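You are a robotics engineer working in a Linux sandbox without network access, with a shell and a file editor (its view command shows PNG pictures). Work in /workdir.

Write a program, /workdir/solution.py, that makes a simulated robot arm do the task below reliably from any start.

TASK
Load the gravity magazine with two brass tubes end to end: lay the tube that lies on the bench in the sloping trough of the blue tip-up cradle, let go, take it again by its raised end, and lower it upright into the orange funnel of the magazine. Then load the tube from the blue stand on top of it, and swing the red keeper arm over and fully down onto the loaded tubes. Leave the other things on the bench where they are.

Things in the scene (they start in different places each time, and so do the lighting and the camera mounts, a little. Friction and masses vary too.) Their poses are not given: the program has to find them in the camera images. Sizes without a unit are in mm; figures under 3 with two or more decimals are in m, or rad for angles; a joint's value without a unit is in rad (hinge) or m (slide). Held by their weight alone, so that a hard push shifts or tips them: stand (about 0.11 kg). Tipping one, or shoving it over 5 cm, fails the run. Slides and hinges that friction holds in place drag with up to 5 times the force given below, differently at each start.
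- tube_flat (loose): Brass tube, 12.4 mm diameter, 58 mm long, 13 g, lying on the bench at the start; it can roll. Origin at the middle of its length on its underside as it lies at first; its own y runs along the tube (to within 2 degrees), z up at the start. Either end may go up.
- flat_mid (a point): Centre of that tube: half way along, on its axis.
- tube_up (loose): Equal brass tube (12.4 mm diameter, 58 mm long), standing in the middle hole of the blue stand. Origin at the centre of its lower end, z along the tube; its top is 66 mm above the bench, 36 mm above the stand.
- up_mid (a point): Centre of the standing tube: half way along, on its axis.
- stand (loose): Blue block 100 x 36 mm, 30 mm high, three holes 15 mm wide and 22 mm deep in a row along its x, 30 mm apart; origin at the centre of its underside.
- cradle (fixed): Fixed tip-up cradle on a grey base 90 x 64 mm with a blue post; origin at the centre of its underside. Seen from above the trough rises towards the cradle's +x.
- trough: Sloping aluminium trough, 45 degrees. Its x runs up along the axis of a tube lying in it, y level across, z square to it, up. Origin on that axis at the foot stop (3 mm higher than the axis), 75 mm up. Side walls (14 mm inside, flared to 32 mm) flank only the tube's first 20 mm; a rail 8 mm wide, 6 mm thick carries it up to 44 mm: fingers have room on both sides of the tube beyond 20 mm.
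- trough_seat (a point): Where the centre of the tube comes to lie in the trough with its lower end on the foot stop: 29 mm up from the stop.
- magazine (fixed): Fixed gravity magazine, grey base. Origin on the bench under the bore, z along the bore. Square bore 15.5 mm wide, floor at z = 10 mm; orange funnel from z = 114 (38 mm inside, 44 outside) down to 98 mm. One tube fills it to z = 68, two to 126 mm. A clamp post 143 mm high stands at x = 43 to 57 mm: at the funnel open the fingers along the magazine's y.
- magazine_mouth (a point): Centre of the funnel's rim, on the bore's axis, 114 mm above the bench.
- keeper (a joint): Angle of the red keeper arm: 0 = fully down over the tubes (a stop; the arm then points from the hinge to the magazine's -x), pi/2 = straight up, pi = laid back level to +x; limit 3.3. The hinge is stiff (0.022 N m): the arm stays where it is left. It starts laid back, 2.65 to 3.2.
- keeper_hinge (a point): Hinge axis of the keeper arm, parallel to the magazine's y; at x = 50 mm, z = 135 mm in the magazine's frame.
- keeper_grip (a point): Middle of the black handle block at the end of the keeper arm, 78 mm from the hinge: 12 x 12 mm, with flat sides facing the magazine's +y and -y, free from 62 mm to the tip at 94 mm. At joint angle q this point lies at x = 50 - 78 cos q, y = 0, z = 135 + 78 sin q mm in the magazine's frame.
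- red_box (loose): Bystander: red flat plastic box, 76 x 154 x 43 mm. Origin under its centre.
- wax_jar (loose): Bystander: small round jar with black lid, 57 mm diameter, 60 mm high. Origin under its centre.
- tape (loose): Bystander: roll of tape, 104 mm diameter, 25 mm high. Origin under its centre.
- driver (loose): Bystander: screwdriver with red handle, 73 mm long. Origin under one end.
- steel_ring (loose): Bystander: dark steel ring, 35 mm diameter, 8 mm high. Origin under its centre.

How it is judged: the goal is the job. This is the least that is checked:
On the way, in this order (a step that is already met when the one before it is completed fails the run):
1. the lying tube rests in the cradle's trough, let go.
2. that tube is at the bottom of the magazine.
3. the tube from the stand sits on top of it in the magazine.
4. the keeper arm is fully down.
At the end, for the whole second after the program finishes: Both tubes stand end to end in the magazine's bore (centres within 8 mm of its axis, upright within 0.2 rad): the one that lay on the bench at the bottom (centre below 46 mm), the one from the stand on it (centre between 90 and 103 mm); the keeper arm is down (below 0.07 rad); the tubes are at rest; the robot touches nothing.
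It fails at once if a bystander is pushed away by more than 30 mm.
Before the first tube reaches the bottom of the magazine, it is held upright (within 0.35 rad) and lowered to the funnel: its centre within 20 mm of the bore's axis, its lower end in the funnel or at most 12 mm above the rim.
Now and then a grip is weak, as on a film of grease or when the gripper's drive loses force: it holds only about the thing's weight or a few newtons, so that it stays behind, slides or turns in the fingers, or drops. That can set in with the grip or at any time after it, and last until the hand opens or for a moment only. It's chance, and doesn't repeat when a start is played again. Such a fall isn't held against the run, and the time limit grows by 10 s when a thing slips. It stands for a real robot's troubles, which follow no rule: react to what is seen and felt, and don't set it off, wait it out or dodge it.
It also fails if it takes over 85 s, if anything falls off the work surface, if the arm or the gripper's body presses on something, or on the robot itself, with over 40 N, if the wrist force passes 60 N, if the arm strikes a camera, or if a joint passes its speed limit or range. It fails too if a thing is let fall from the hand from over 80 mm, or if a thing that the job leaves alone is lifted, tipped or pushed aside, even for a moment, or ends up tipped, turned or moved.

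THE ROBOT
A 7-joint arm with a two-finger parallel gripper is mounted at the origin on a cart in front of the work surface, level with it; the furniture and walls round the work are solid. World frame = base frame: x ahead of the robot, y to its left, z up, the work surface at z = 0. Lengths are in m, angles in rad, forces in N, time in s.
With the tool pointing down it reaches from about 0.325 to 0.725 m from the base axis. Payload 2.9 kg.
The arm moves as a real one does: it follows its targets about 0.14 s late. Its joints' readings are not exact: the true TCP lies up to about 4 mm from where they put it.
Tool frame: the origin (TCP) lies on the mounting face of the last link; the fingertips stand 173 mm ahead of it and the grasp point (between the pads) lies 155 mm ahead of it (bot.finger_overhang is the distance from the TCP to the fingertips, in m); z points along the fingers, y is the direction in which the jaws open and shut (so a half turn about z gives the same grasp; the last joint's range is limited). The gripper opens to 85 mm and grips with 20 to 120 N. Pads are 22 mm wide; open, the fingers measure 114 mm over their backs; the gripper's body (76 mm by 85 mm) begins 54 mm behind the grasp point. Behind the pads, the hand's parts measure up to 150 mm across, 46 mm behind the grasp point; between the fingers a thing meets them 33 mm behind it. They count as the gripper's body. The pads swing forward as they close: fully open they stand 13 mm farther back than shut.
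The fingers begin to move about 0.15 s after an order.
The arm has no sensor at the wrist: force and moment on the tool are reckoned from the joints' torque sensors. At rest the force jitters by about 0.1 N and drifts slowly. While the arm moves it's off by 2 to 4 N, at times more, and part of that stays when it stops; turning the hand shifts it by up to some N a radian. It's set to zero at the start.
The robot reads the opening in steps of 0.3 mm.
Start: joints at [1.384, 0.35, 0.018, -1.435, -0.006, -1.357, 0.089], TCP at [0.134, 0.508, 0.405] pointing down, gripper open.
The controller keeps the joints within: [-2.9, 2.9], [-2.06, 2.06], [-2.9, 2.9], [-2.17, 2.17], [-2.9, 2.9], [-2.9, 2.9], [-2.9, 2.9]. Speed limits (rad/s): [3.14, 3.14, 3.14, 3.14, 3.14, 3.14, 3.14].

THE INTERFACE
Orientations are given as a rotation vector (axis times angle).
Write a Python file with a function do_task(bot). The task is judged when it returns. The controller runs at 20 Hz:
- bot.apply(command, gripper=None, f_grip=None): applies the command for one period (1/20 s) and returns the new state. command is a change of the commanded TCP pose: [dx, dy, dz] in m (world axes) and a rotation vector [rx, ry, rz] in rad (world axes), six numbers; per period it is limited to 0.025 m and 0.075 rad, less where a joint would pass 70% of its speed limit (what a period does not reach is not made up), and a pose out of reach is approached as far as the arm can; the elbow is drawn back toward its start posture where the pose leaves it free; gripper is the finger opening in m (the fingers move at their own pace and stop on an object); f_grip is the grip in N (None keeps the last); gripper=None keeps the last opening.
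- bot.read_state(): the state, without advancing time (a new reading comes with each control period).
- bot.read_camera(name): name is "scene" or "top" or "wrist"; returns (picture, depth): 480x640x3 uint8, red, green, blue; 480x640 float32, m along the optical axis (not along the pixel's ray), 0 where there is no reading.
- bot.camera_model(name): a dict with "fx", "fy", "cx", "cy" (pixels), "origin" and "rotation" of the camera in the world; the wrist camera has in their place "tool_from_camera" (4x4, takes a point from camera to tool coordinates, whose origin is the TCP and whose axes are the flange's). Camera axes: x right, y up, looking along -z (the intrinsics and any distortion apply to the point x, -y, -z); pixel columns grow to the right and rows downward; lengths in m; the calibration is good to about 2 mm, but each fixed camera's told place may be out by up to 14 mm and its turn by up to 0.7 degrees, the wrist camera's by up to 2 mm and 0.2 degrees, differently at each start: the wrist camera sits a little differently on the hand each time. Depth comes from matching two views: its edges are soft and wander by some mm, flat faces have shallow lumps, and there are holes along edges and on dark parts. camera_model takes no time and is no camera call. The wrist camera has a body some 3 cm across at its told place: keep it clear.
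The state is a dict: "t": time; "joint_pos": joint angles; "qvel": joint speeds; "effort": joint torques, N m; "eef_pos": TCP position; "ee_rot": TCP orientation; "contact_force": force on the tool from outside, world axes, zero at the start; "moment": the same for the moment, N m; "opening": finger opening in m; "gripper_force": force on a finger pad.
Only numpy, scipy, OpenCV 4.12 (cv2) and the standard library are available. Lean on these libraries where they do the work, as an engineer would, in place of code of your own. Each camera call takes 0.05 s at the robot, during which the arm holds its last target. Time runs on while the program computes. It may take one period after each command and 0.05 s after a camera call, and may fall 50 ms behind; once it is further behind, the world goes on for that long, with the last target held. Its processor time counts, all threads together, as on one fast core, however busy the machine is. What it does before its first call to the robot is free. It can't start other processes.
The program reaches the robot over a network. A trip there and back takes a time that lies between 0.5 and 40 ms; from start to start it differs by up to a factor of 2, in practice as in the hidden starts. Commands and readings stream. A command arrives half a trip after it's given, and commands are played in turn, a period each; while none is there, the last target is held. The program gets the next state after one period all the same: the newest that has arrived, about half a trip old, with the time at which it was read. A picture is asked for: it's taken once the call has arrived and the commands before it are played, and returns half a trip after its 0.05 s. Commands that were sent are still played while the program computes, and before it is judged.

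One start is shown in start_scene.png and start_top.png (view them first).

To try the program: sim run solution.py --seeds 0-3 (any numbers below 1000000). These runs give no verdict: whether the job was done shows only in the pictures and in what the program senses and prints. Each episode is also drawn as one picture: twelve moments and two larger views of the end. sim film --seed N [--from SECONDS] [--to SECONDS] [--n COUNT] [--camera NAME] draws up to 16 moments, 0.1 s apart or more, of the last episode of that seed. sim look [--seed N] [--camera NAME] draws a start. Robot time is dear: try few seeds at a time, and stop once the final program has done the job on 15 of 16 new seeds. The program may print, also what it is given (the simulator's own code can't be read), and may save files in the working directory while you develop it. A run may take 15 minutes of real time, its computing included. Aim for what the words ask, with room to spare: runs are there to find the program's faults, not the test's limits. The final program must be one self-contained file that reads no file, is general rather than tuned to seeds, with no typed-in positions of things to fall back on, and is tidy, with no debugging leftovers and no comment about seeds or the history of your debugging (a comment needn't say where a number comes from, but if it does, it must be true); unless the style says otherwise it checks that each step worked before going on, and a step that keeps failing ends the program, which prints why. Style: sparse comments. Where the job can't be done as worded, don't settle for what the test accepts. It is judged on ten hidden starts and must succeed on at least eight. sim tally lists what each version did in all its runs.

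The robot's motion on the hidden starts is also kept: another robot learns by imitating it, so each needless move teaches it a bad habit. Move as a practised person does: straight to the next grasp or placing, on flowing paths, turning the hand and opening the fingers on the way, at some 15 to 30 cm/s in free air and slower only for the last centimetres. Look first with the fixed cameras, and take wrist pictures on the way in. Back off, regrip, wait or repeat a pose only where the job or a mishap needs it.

View /workdir/start_scene.png

View /workdir/start_top.png

```bash
cd /workdir; ls -la; sim --help; sim run --help; sim look --help; sim film --help; nproc; python3 -c "import numpy, scipy, cv2; print(numpy.__version__, scipy.__version__, cv2.__version__)"; pip list 2>/dev/null
```

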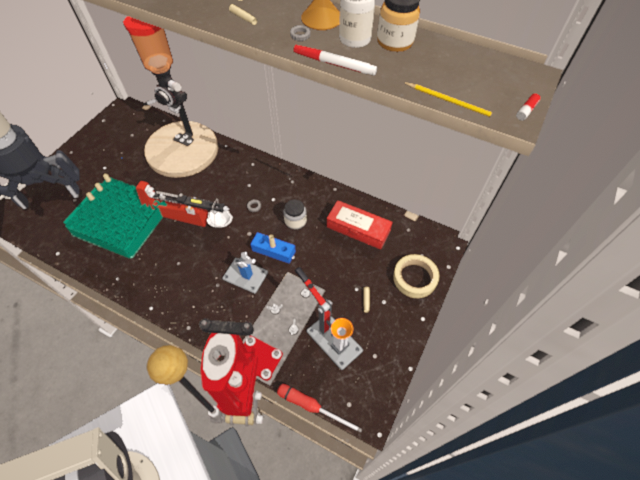

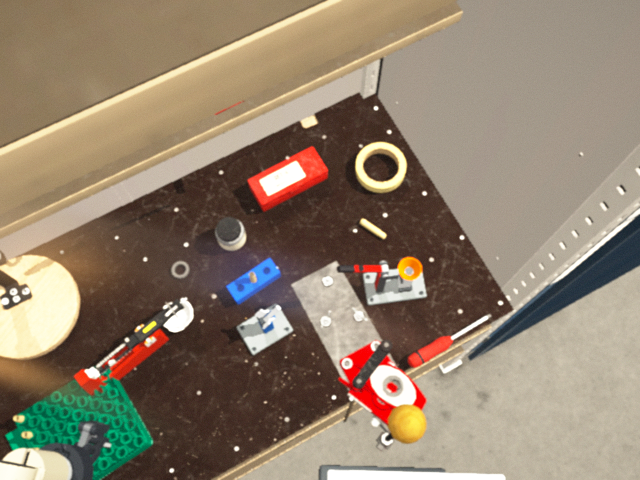

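```text
total 924
drwxr-xr-x  3 agent agent   4096 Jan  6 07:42 .
drwxr-xr-x 23 root  root    4096 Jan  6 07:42 ..
drwxr-xr-x  2 agent agent   4096 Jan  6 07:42 pics
-rw-r--r--  1 agent agent 416139 Jan  1  1970 start_scene.png
-rw-r--r--  1 agent agent 514867 Jan  1  1970 start_top.png
usage: sim [-h] {run,look,film,tally} ...

positional arguments:
  {run,look,film,tally}

options:
  -h, --help            show this help message and exit
usage: sim run [-h] [--seeds SEEDS] [--film] program

positional arguments:
  program

options:
  -h, --help     show this help message and exit
  --seeds SEEDS
  --film
usage: sim look [-h] [--seed SEED] [--camera CAMERA]

options:
  -h, --help       show this help message and exit
  --seed SEED
  --camera CAMERA
usage: sim film [-h] [--seed SEED] [--from START] [--to STOP] [--n N]
                [--camera CAMERA]

options:
  -h, --help       show this help message and exit
  --seed SEED
  --from START
  --to STOP
  --n N
  --camera CAMERA
4
2.3.5 1.16.1 4.12.0
```

```bash
cd /workdir; mkdir -p data; cat > cap.py <<'E'
import numpy as np, pickle, glob
def do_task(bot):
    n=len(glob.glob('/workdir/data/s*.pkl'))
    d={'state':bot.read_state()}
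    for c in ['scene','top','wrist']:
        d[c]=(bot.read_camera(c),bot.camera_model(c))
    pickle.dump(d,open(f'/workdir/data/s{n}.pkl','wb'))
    if n==0:
        print(d['state'],bot.finger_overhang,[x for x in dir(bot) if x[0]!='_'])
        for c in ['scene','top','wrist']: print(c,d[c][1])
E
time sim run cap.py --seeds 0-0; ls data pics
```

```text
seed 0: ran (1.47 s)
  peaks (forces smoothed over 0.04 s; joint_speed as a share of its limit): {'wrist_N': 0.03, 'joint_speed': 0.0}
  printed:
    {'t': 0.0, 'joint_pos': array([ 1.38048998e+00,  3.49793044e-01,  2.23183248e-02, -1.43475357e+00,
           -1.10444441e-03, -1.35569145e+00,  9.05856445e-02]), 'qvel': array([-0.00348891, -0.00196446, -0.00261341,  0.00046946,  0.00088195,
            0.00393672,  0.00027852]), 'effort': array([-1.15378481e-02, -3.53910166e+01, -1.13444779e+00,  1.72248918e+01,
           -1.13279004e+00, -8.17387220e-02,  1.12003057e-02]), 'eef_pos': array([0.13316247, 0.50822194, 0.40415489]), 'ee_rot': array([-2.48575538, -1.91159518,  0.00533713]), 'contact_force': array([0., 0., 0.]), 'moment': array([-0.00152335, -0.00098536, -0.00229136]), 'gripper_force': 0.0, 'opening': 0.085484} 0.1734 ['IKError', 'apply', 'camera_model', 'finger_overhang', 'read_camera', 'read_state']
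    scene {'fx': 429.7355915103079, 'fy': 429.7355915103079, 'cx': 324.8603408097172, 'cy': 244.00072713348948, 'origin': array([ 0.30129132, -0.24240475,  0.89697215]), 'rotation': array([ 0.5433957 , -0.13359479, -0.56190727])}
    top {'fx': 707.3462234830896, 'fy': 707.3462234830896, 'cx': 325.98693905673593, 'cy': 234.31197165553854, 'origin': array([0.15342973, 0.19034697, 1.34880606]), 'rotation': array([ 0.26315618, -0.25523536, -1.51858388])}
    wrist {'fx': 507.4906624552698, 'fy': 507.4906624552698, 'cx': 321.79188561641695, 'cy': 236.08112866605342, 'tool_from_camera': array([[ 1.18365266e-03,  9.55511176e-01,  2.94952523e-01,
             7.56204212e-02],
           [ 9.99998651e-01, -7.95008069e-04, -1.43756006e-03,
            -1.60456104e-02],
           [-1.13911507e-03,  2.94953826e-01, -9.55510828e-01,
             3.08582704e-02],
           [ 0.00000000e+00,  0.00000000e+00,  0.00000000e+00,
             1.00000000e+00]])}
1 run
data:
s0.pkl

pics:

real	0m7.630s
user	0m0.027s
sys	0m0.009s
```

```bash
cd /workdir; sim run cap.py --seeds 1-11 | grep -v peaks; ls data pics; cat > common.py <<'E'
import numpy as np, pickle, cv2
from scipy.spatial.transform import Rotation as Rot
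def load(n): return pickle.load(open(f'/workdir/data/s{n}.pkl','rb'))
def cloud(dep,m,R=None,o=None):
    if R is None: R=Rot.from_rotvec(m['rotation']).as_matrix(); o=m['origin']
    v,u=np.mgrid[:480,:640]
    p=np.stack([(u-m['cx'])/m['fx']*dep,-(v-m['cy'])/m['fy']*dep,-dep],-1)
    return p@R.T+o
E
python3 -c "
from common import *
for c in ['top','scene']:
  ims=[load(i)[c][0][0][...,::-1] for i in range(12)]
  cv2.imwrite(f'{c}_all.png',np.vstack([np.hstack(ims[i*3:i*3+3]) for i in range(4)]))
d=load(0);cv2.imwrite('w.png',d['wrist'][0][0][...,::-1])
for i in range(12):
  d=load(i);print(d['top'][1],d['scene'][1]['origin'])
"
```

```text
seed 1: ran (1.46 s)
seed 2: ran (1.47 s)
seed 3: ran (1.47 s)
seed 4: ran (1.47 s)
seed 5: ran (1.47 s)
seed 6: ran (1.46 s)
seed 7: ran (1.47 s)
seed 8: ran (1.47 s)
seed 9: ran (1.46 s)
seed 10: ran (1.46 s)
seed 11: ran (1.46 s)
11 run
data:
s0.pkl
s1.pkl
s2.pkl
s3.pkl

pics:
Traceback (most recent call last):
  File "<string>", line 4, in <module>
    ims=[load(i)[c][0][0][...,::-1] for i in range(12)]
         ~~~~^^^
  File "/workdir/common.py", line 3, in load
    def load(n): return pickle.load(open(f'/workdir/data/s{n}.pkl','rb'))
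                                    ~~~~^^^^^^^^^^^^^^^^^^^^^^^^^^^^^^^^
FileNotFoundError: [Errno 2] No such file or directory: '/workdir/data/s4.pkl'
```

```bash
cd /workdir; rm data/*; cat > cap.py <<'E'
import numpy as np, pickle
def do_task(bot):
    d={'state':bot.read_state()}
    for c in ['scene','top','wrist']:
        d[c]=(bot.read_camera(c),bot.camera_model(c))
    k='%05d'%(abs(d['top'][1]['origin'][0])*1e7%1e5)
    pickle.dump(d,open(f'/workdir/data/k{k}.pkl','wb'))
    print(k)
E
sim run cap.py --seeds 0-11 > log.txt; python3 - <<'E'
import re,os
t=open('log.txt').read()
for s,k in re.findall(r'seed (\d+):.*?printed:\s+(\d+)',t,re.S): os.rename(f'data/k{k}.pkl',f'data/s{s}.pkl')
E
ls data; python3 -c "
from common import *
for c in ['top','scene']:
  ims=[load(i)[c][0][0][...,::-1] for i in range(12)]
  cv2.imwrite(f'{c}_all.png',np.vstack([np.hstack(ims[i*3:i*3+3]) for i in range(4)]))
d=load(0);cv2.imwrite('w.png',d['wrist'][0][0][...,::-1])
for i in range(12):
  d=load(i);print(d['top'][1]['origin'],d['scene'][1]['origin'])
"
```

```text
s0.pkl
s1.pkl
s10.pkl
s11.pkl
s2.pkl
s3.pkl
s4.pkl
s5.pkl
s6.pkl
s7.pkl
s8.pkl
s9.pkl
[0.15342973 0.19034697 1.34880606] [ 0.30129132 -0.24240475  0.89697215]
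[0.14331175 0.18267625 1.33797035] [ 0.32092335 -0.22168313  0.89197961]
[0.13659681 0.17132584 1.37577732] [ 0.29406279 -0.23625888  0.89763257]
[0.15091624 0.17139776 1.36900656] [ 0.30621885 -0.22277601  0.9024757 ]
[0.14714239 0.17972148 1.33107157] [ 0.31185216 -0.21439118  0.92079243]
[0.12407482 0.17845653 1.36343029] [ 0.31201165 -0.20968793  0.89491081]
[0.12831738 0.16172988 1.37005096] [ 0.32090058 -0.20779466  0.92118447]
[0.14262046 0.18737389 1.33676285] [ 0.28522011 -0.22913123  0.88889346]
[0.12276968 0.18109295 1.36313921] [ 0.29102245 -0.21815713  0.91177224]
[0.12674091 0.17813157 1.36576592] [ 0.29293389 -0.20588423  0.89375103]
[0.13729311 0.1699617  1.369966  ] [ 0.28802017 -0.21399567  0.89371436]
[0.12063009 0.17681656 1.33917679] [ 0.28713636 -0.21652419  0.91179305]
```

View /workdir/top_all.png

View /workdir/scene_all.png

View /workdir/w.png

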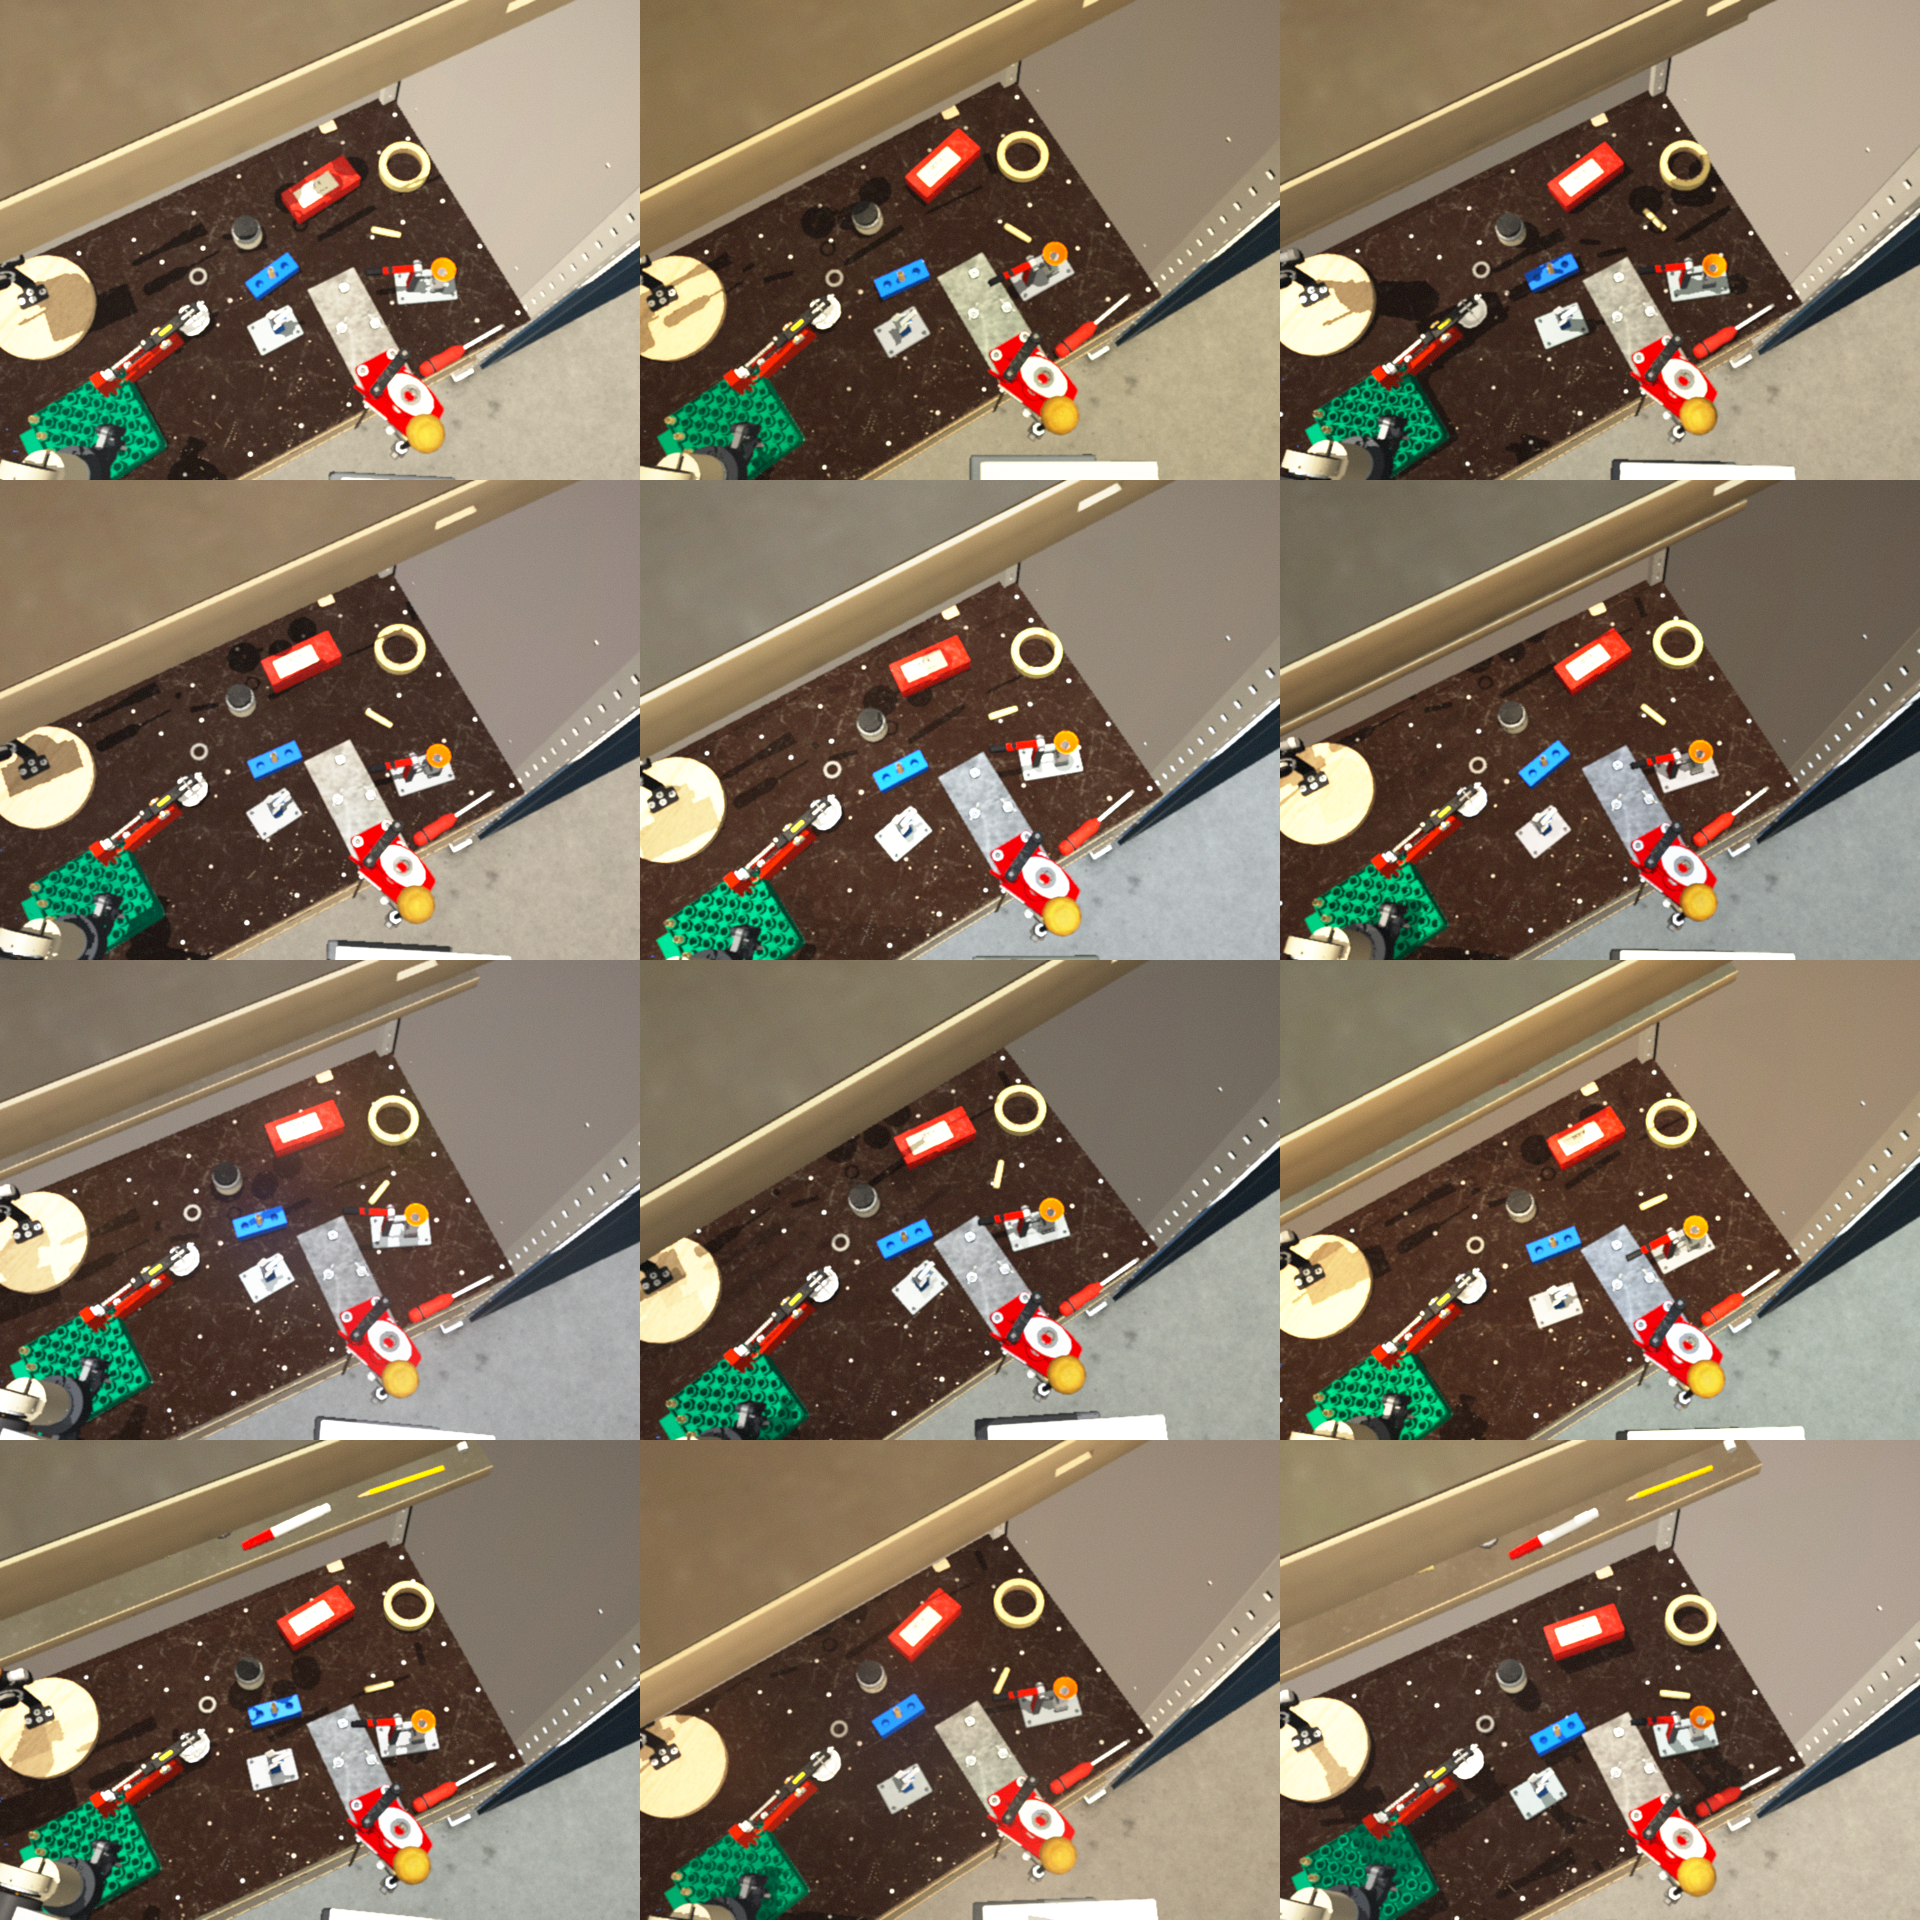

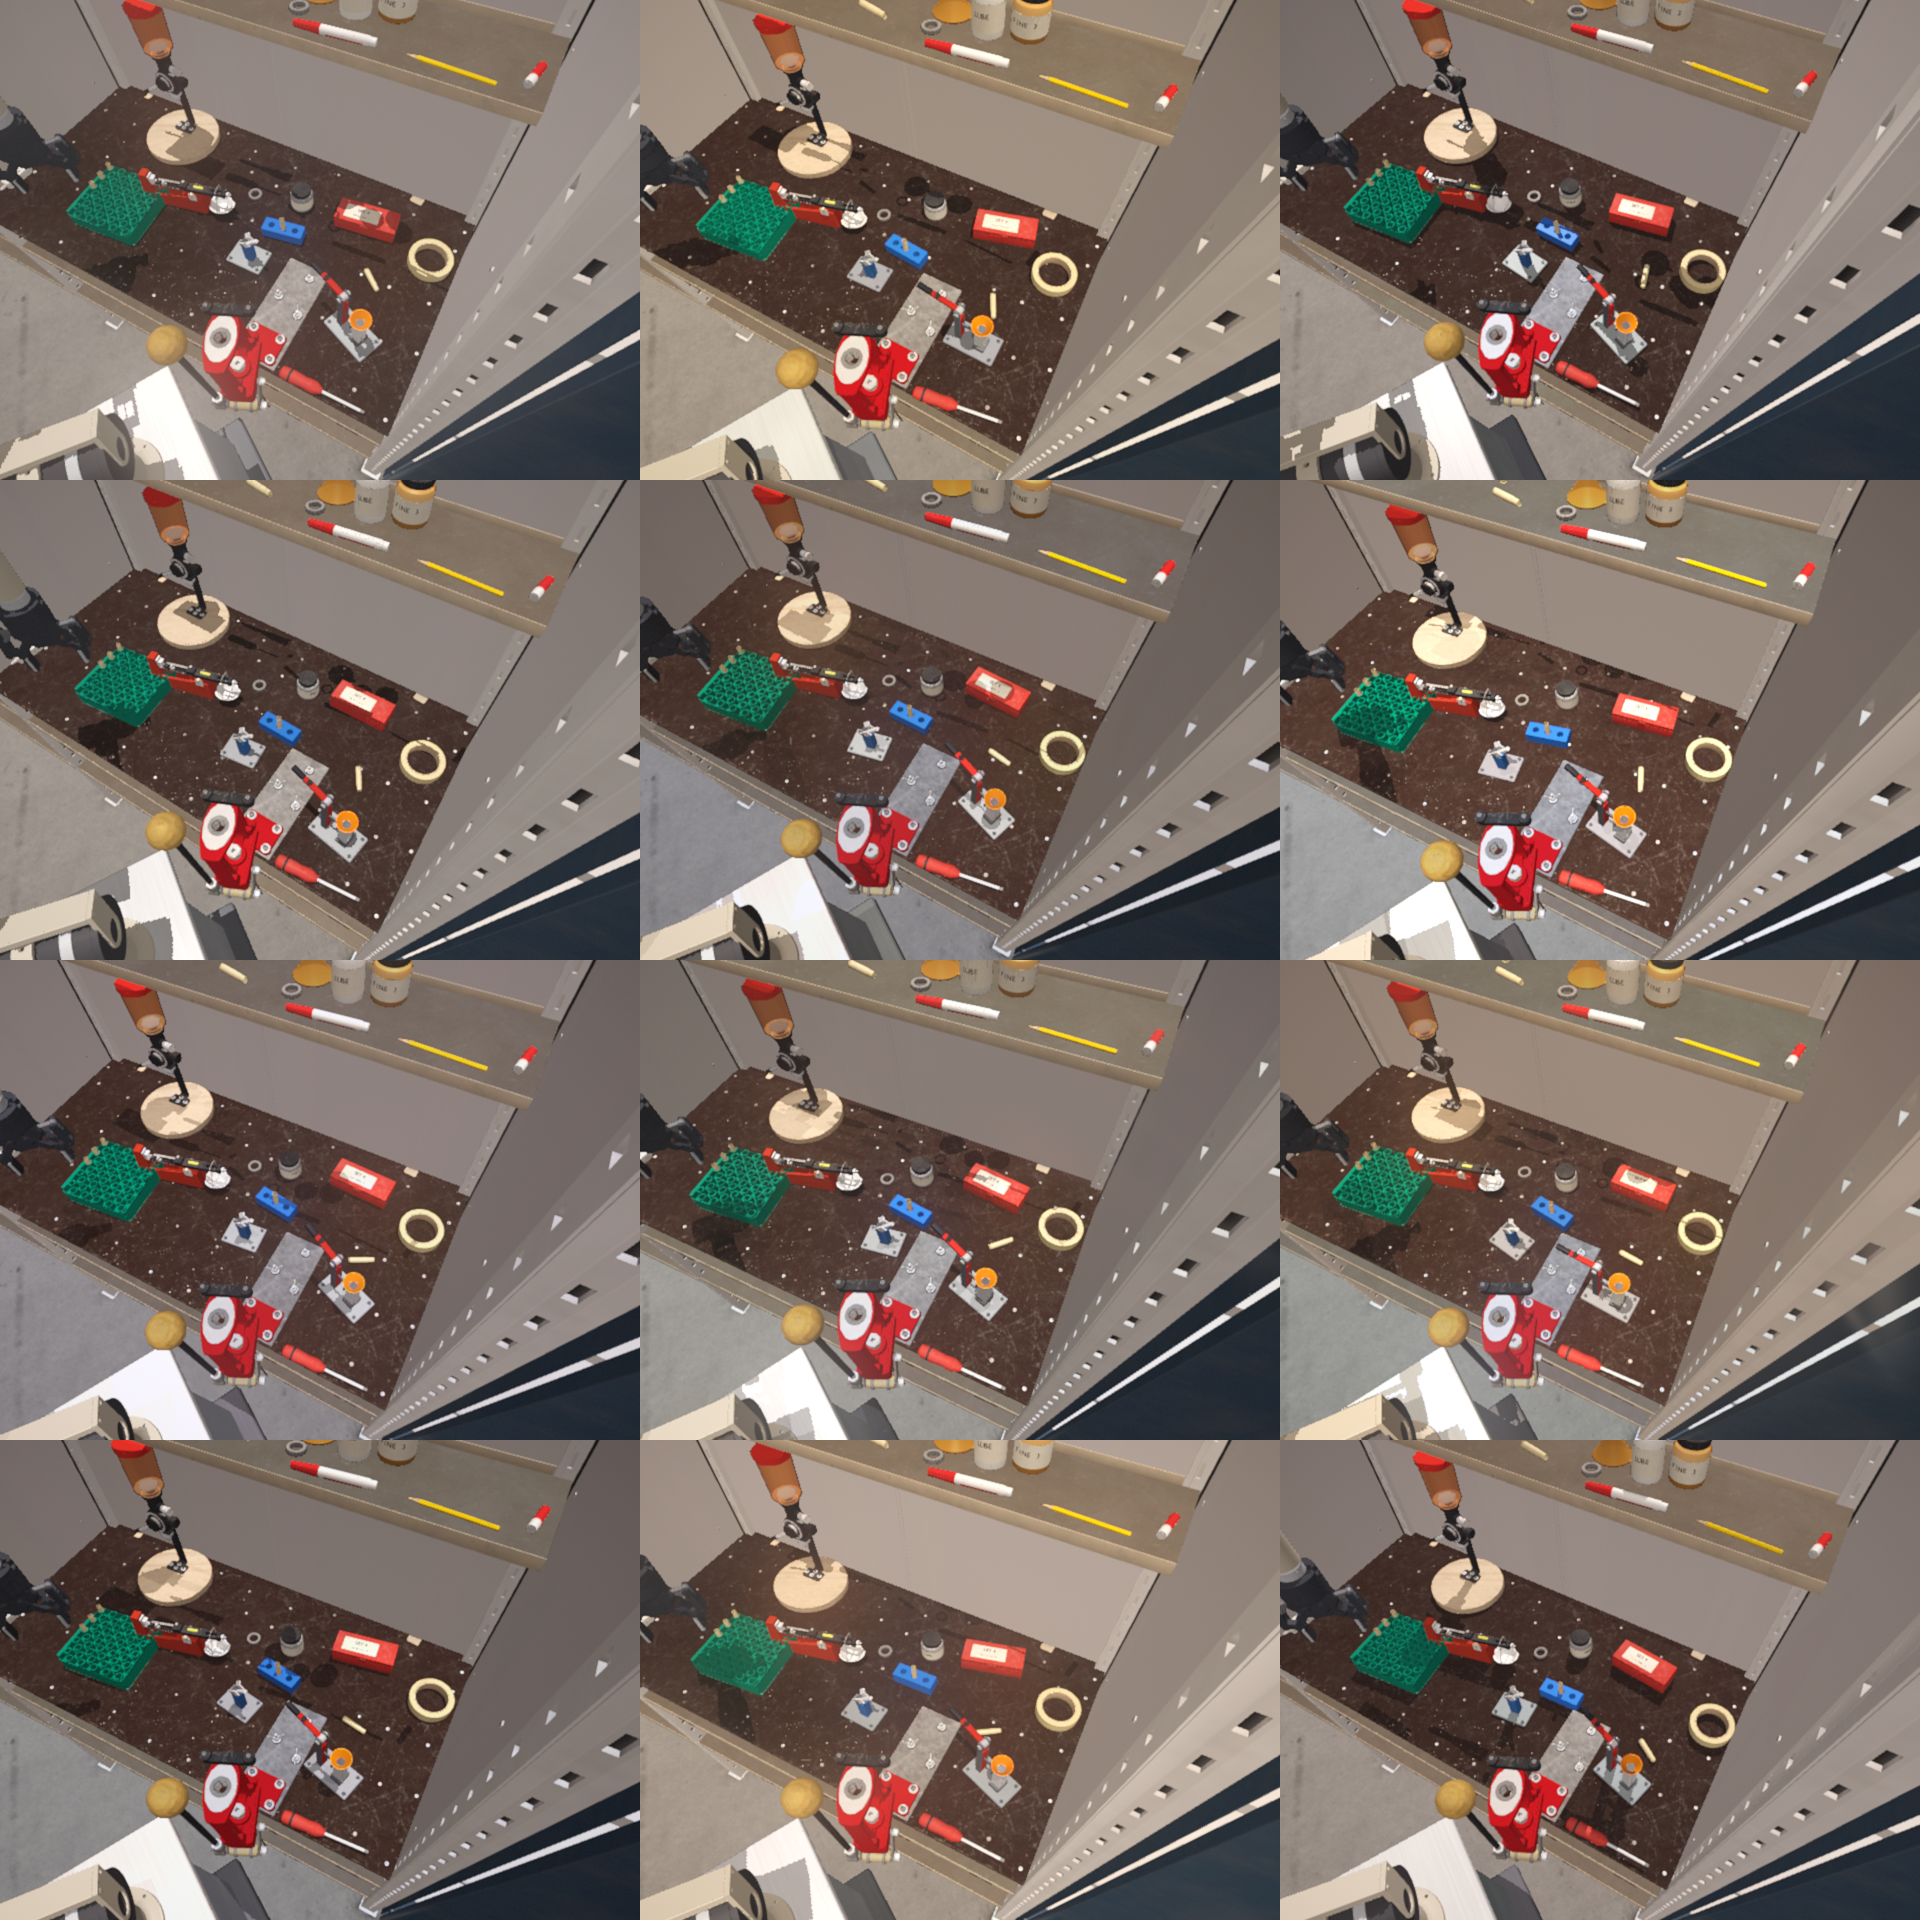

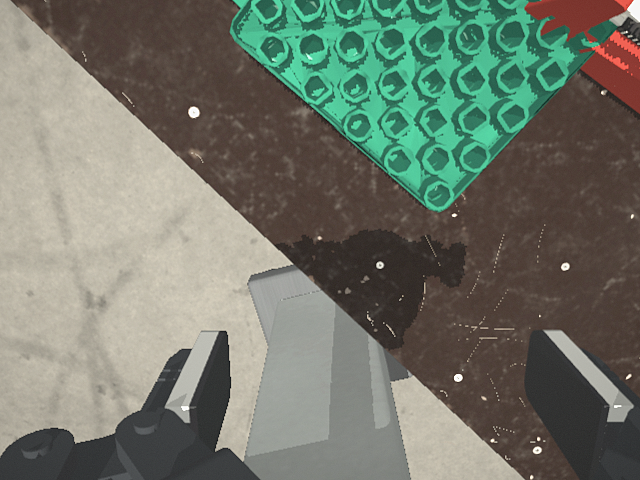

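```bash
cd /workdir; cat > hm.py <<'E'
from common import *
import sys
d=load(int(sys.argv[1]))
res=0.0015
x0,x1,y0,y1=-0.1,1.0,-0.5,0.8
H=int((x1-x0)/res);W=int((y1-y0)/res)
out=[]
for zmax in [0.45,1.3]:
  Z=np.full((H,W),-0.05);C=np.zeros((H,W,3),np.uint8)
  for c in ['scene','top']:
    (im,dep),m=d[c]
    P=cloud(dep,m)[dep>0];col=im[dep>0]
    k=(P[:,2]<zmax);P=P[k];col=col[k]
    o=np.argsort(P[:,2]);P=P[o];col=col[o]
    for di in (0,1):
     for dj in (0,1):
      i=((x1-P[:,0])/res).astype(int)+di;j=((y1-P[:,1])/res).astype(int)+dj
      k=(i>=0)&(i<H)&(j>=0)&(j<W)
      i,j,z,cc=i[k],j[k],P[k,2],col[k]
      k=z>Z[i,j]
      Z[i[k],j[k]]=z[k];C[i[k],j[k]]=cc[k]
  h=cv2.applyColorMap(np.clip(Z/zmax*255,0,255).astype(np.uint8),cv2.COLORMAP_TURBO)
  C=C[...,::-1].copy()
  for I in (h,C):
    for x in np.arange(0,1.0,.1):
      i=int((x1-x)/res);cv2.line(I,(0,i),(W,i),(128,128,128));cv2.putText(I,'%.1f'%x,(0,i),0,.4,(255,255,255))
    for y in np.arange(-.4,.8,.1):
      j=int((y1-y)/res);cv2.line(I,(j,0),(j,H),(128,128,128));cv2.putText(I,'%.1f'%y,(j,12),0,.4,(255,255,255))
  out.append(np.hstack([C,h]))
cv2.imwrite('hm.png',np.vstack(out))
for c in ['scene','top']:
    (im,dep),m=d[c]
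    P=cloud(dep,m)
    z=cv2.applyColorMap(np.clip((P[...,2]+.01)/.16*255,0,255).astype(np.uint8),cv2.COLORMAP_TURBO);z[dep==0]=0
    s=np.s_[190:380,200:480]
    out.append(cv2.resize(np.hstack([im[...,::-1][s],z[s]]),None,fx=3.3,fy=3.3,interpolation=cv2.INTER_NEAREST))
cv2.imwrite('z.png',np.vstack(out[2:]))
E
python3 hm.py 0
```

View /workdir/hm.png

View /workdir/z.png

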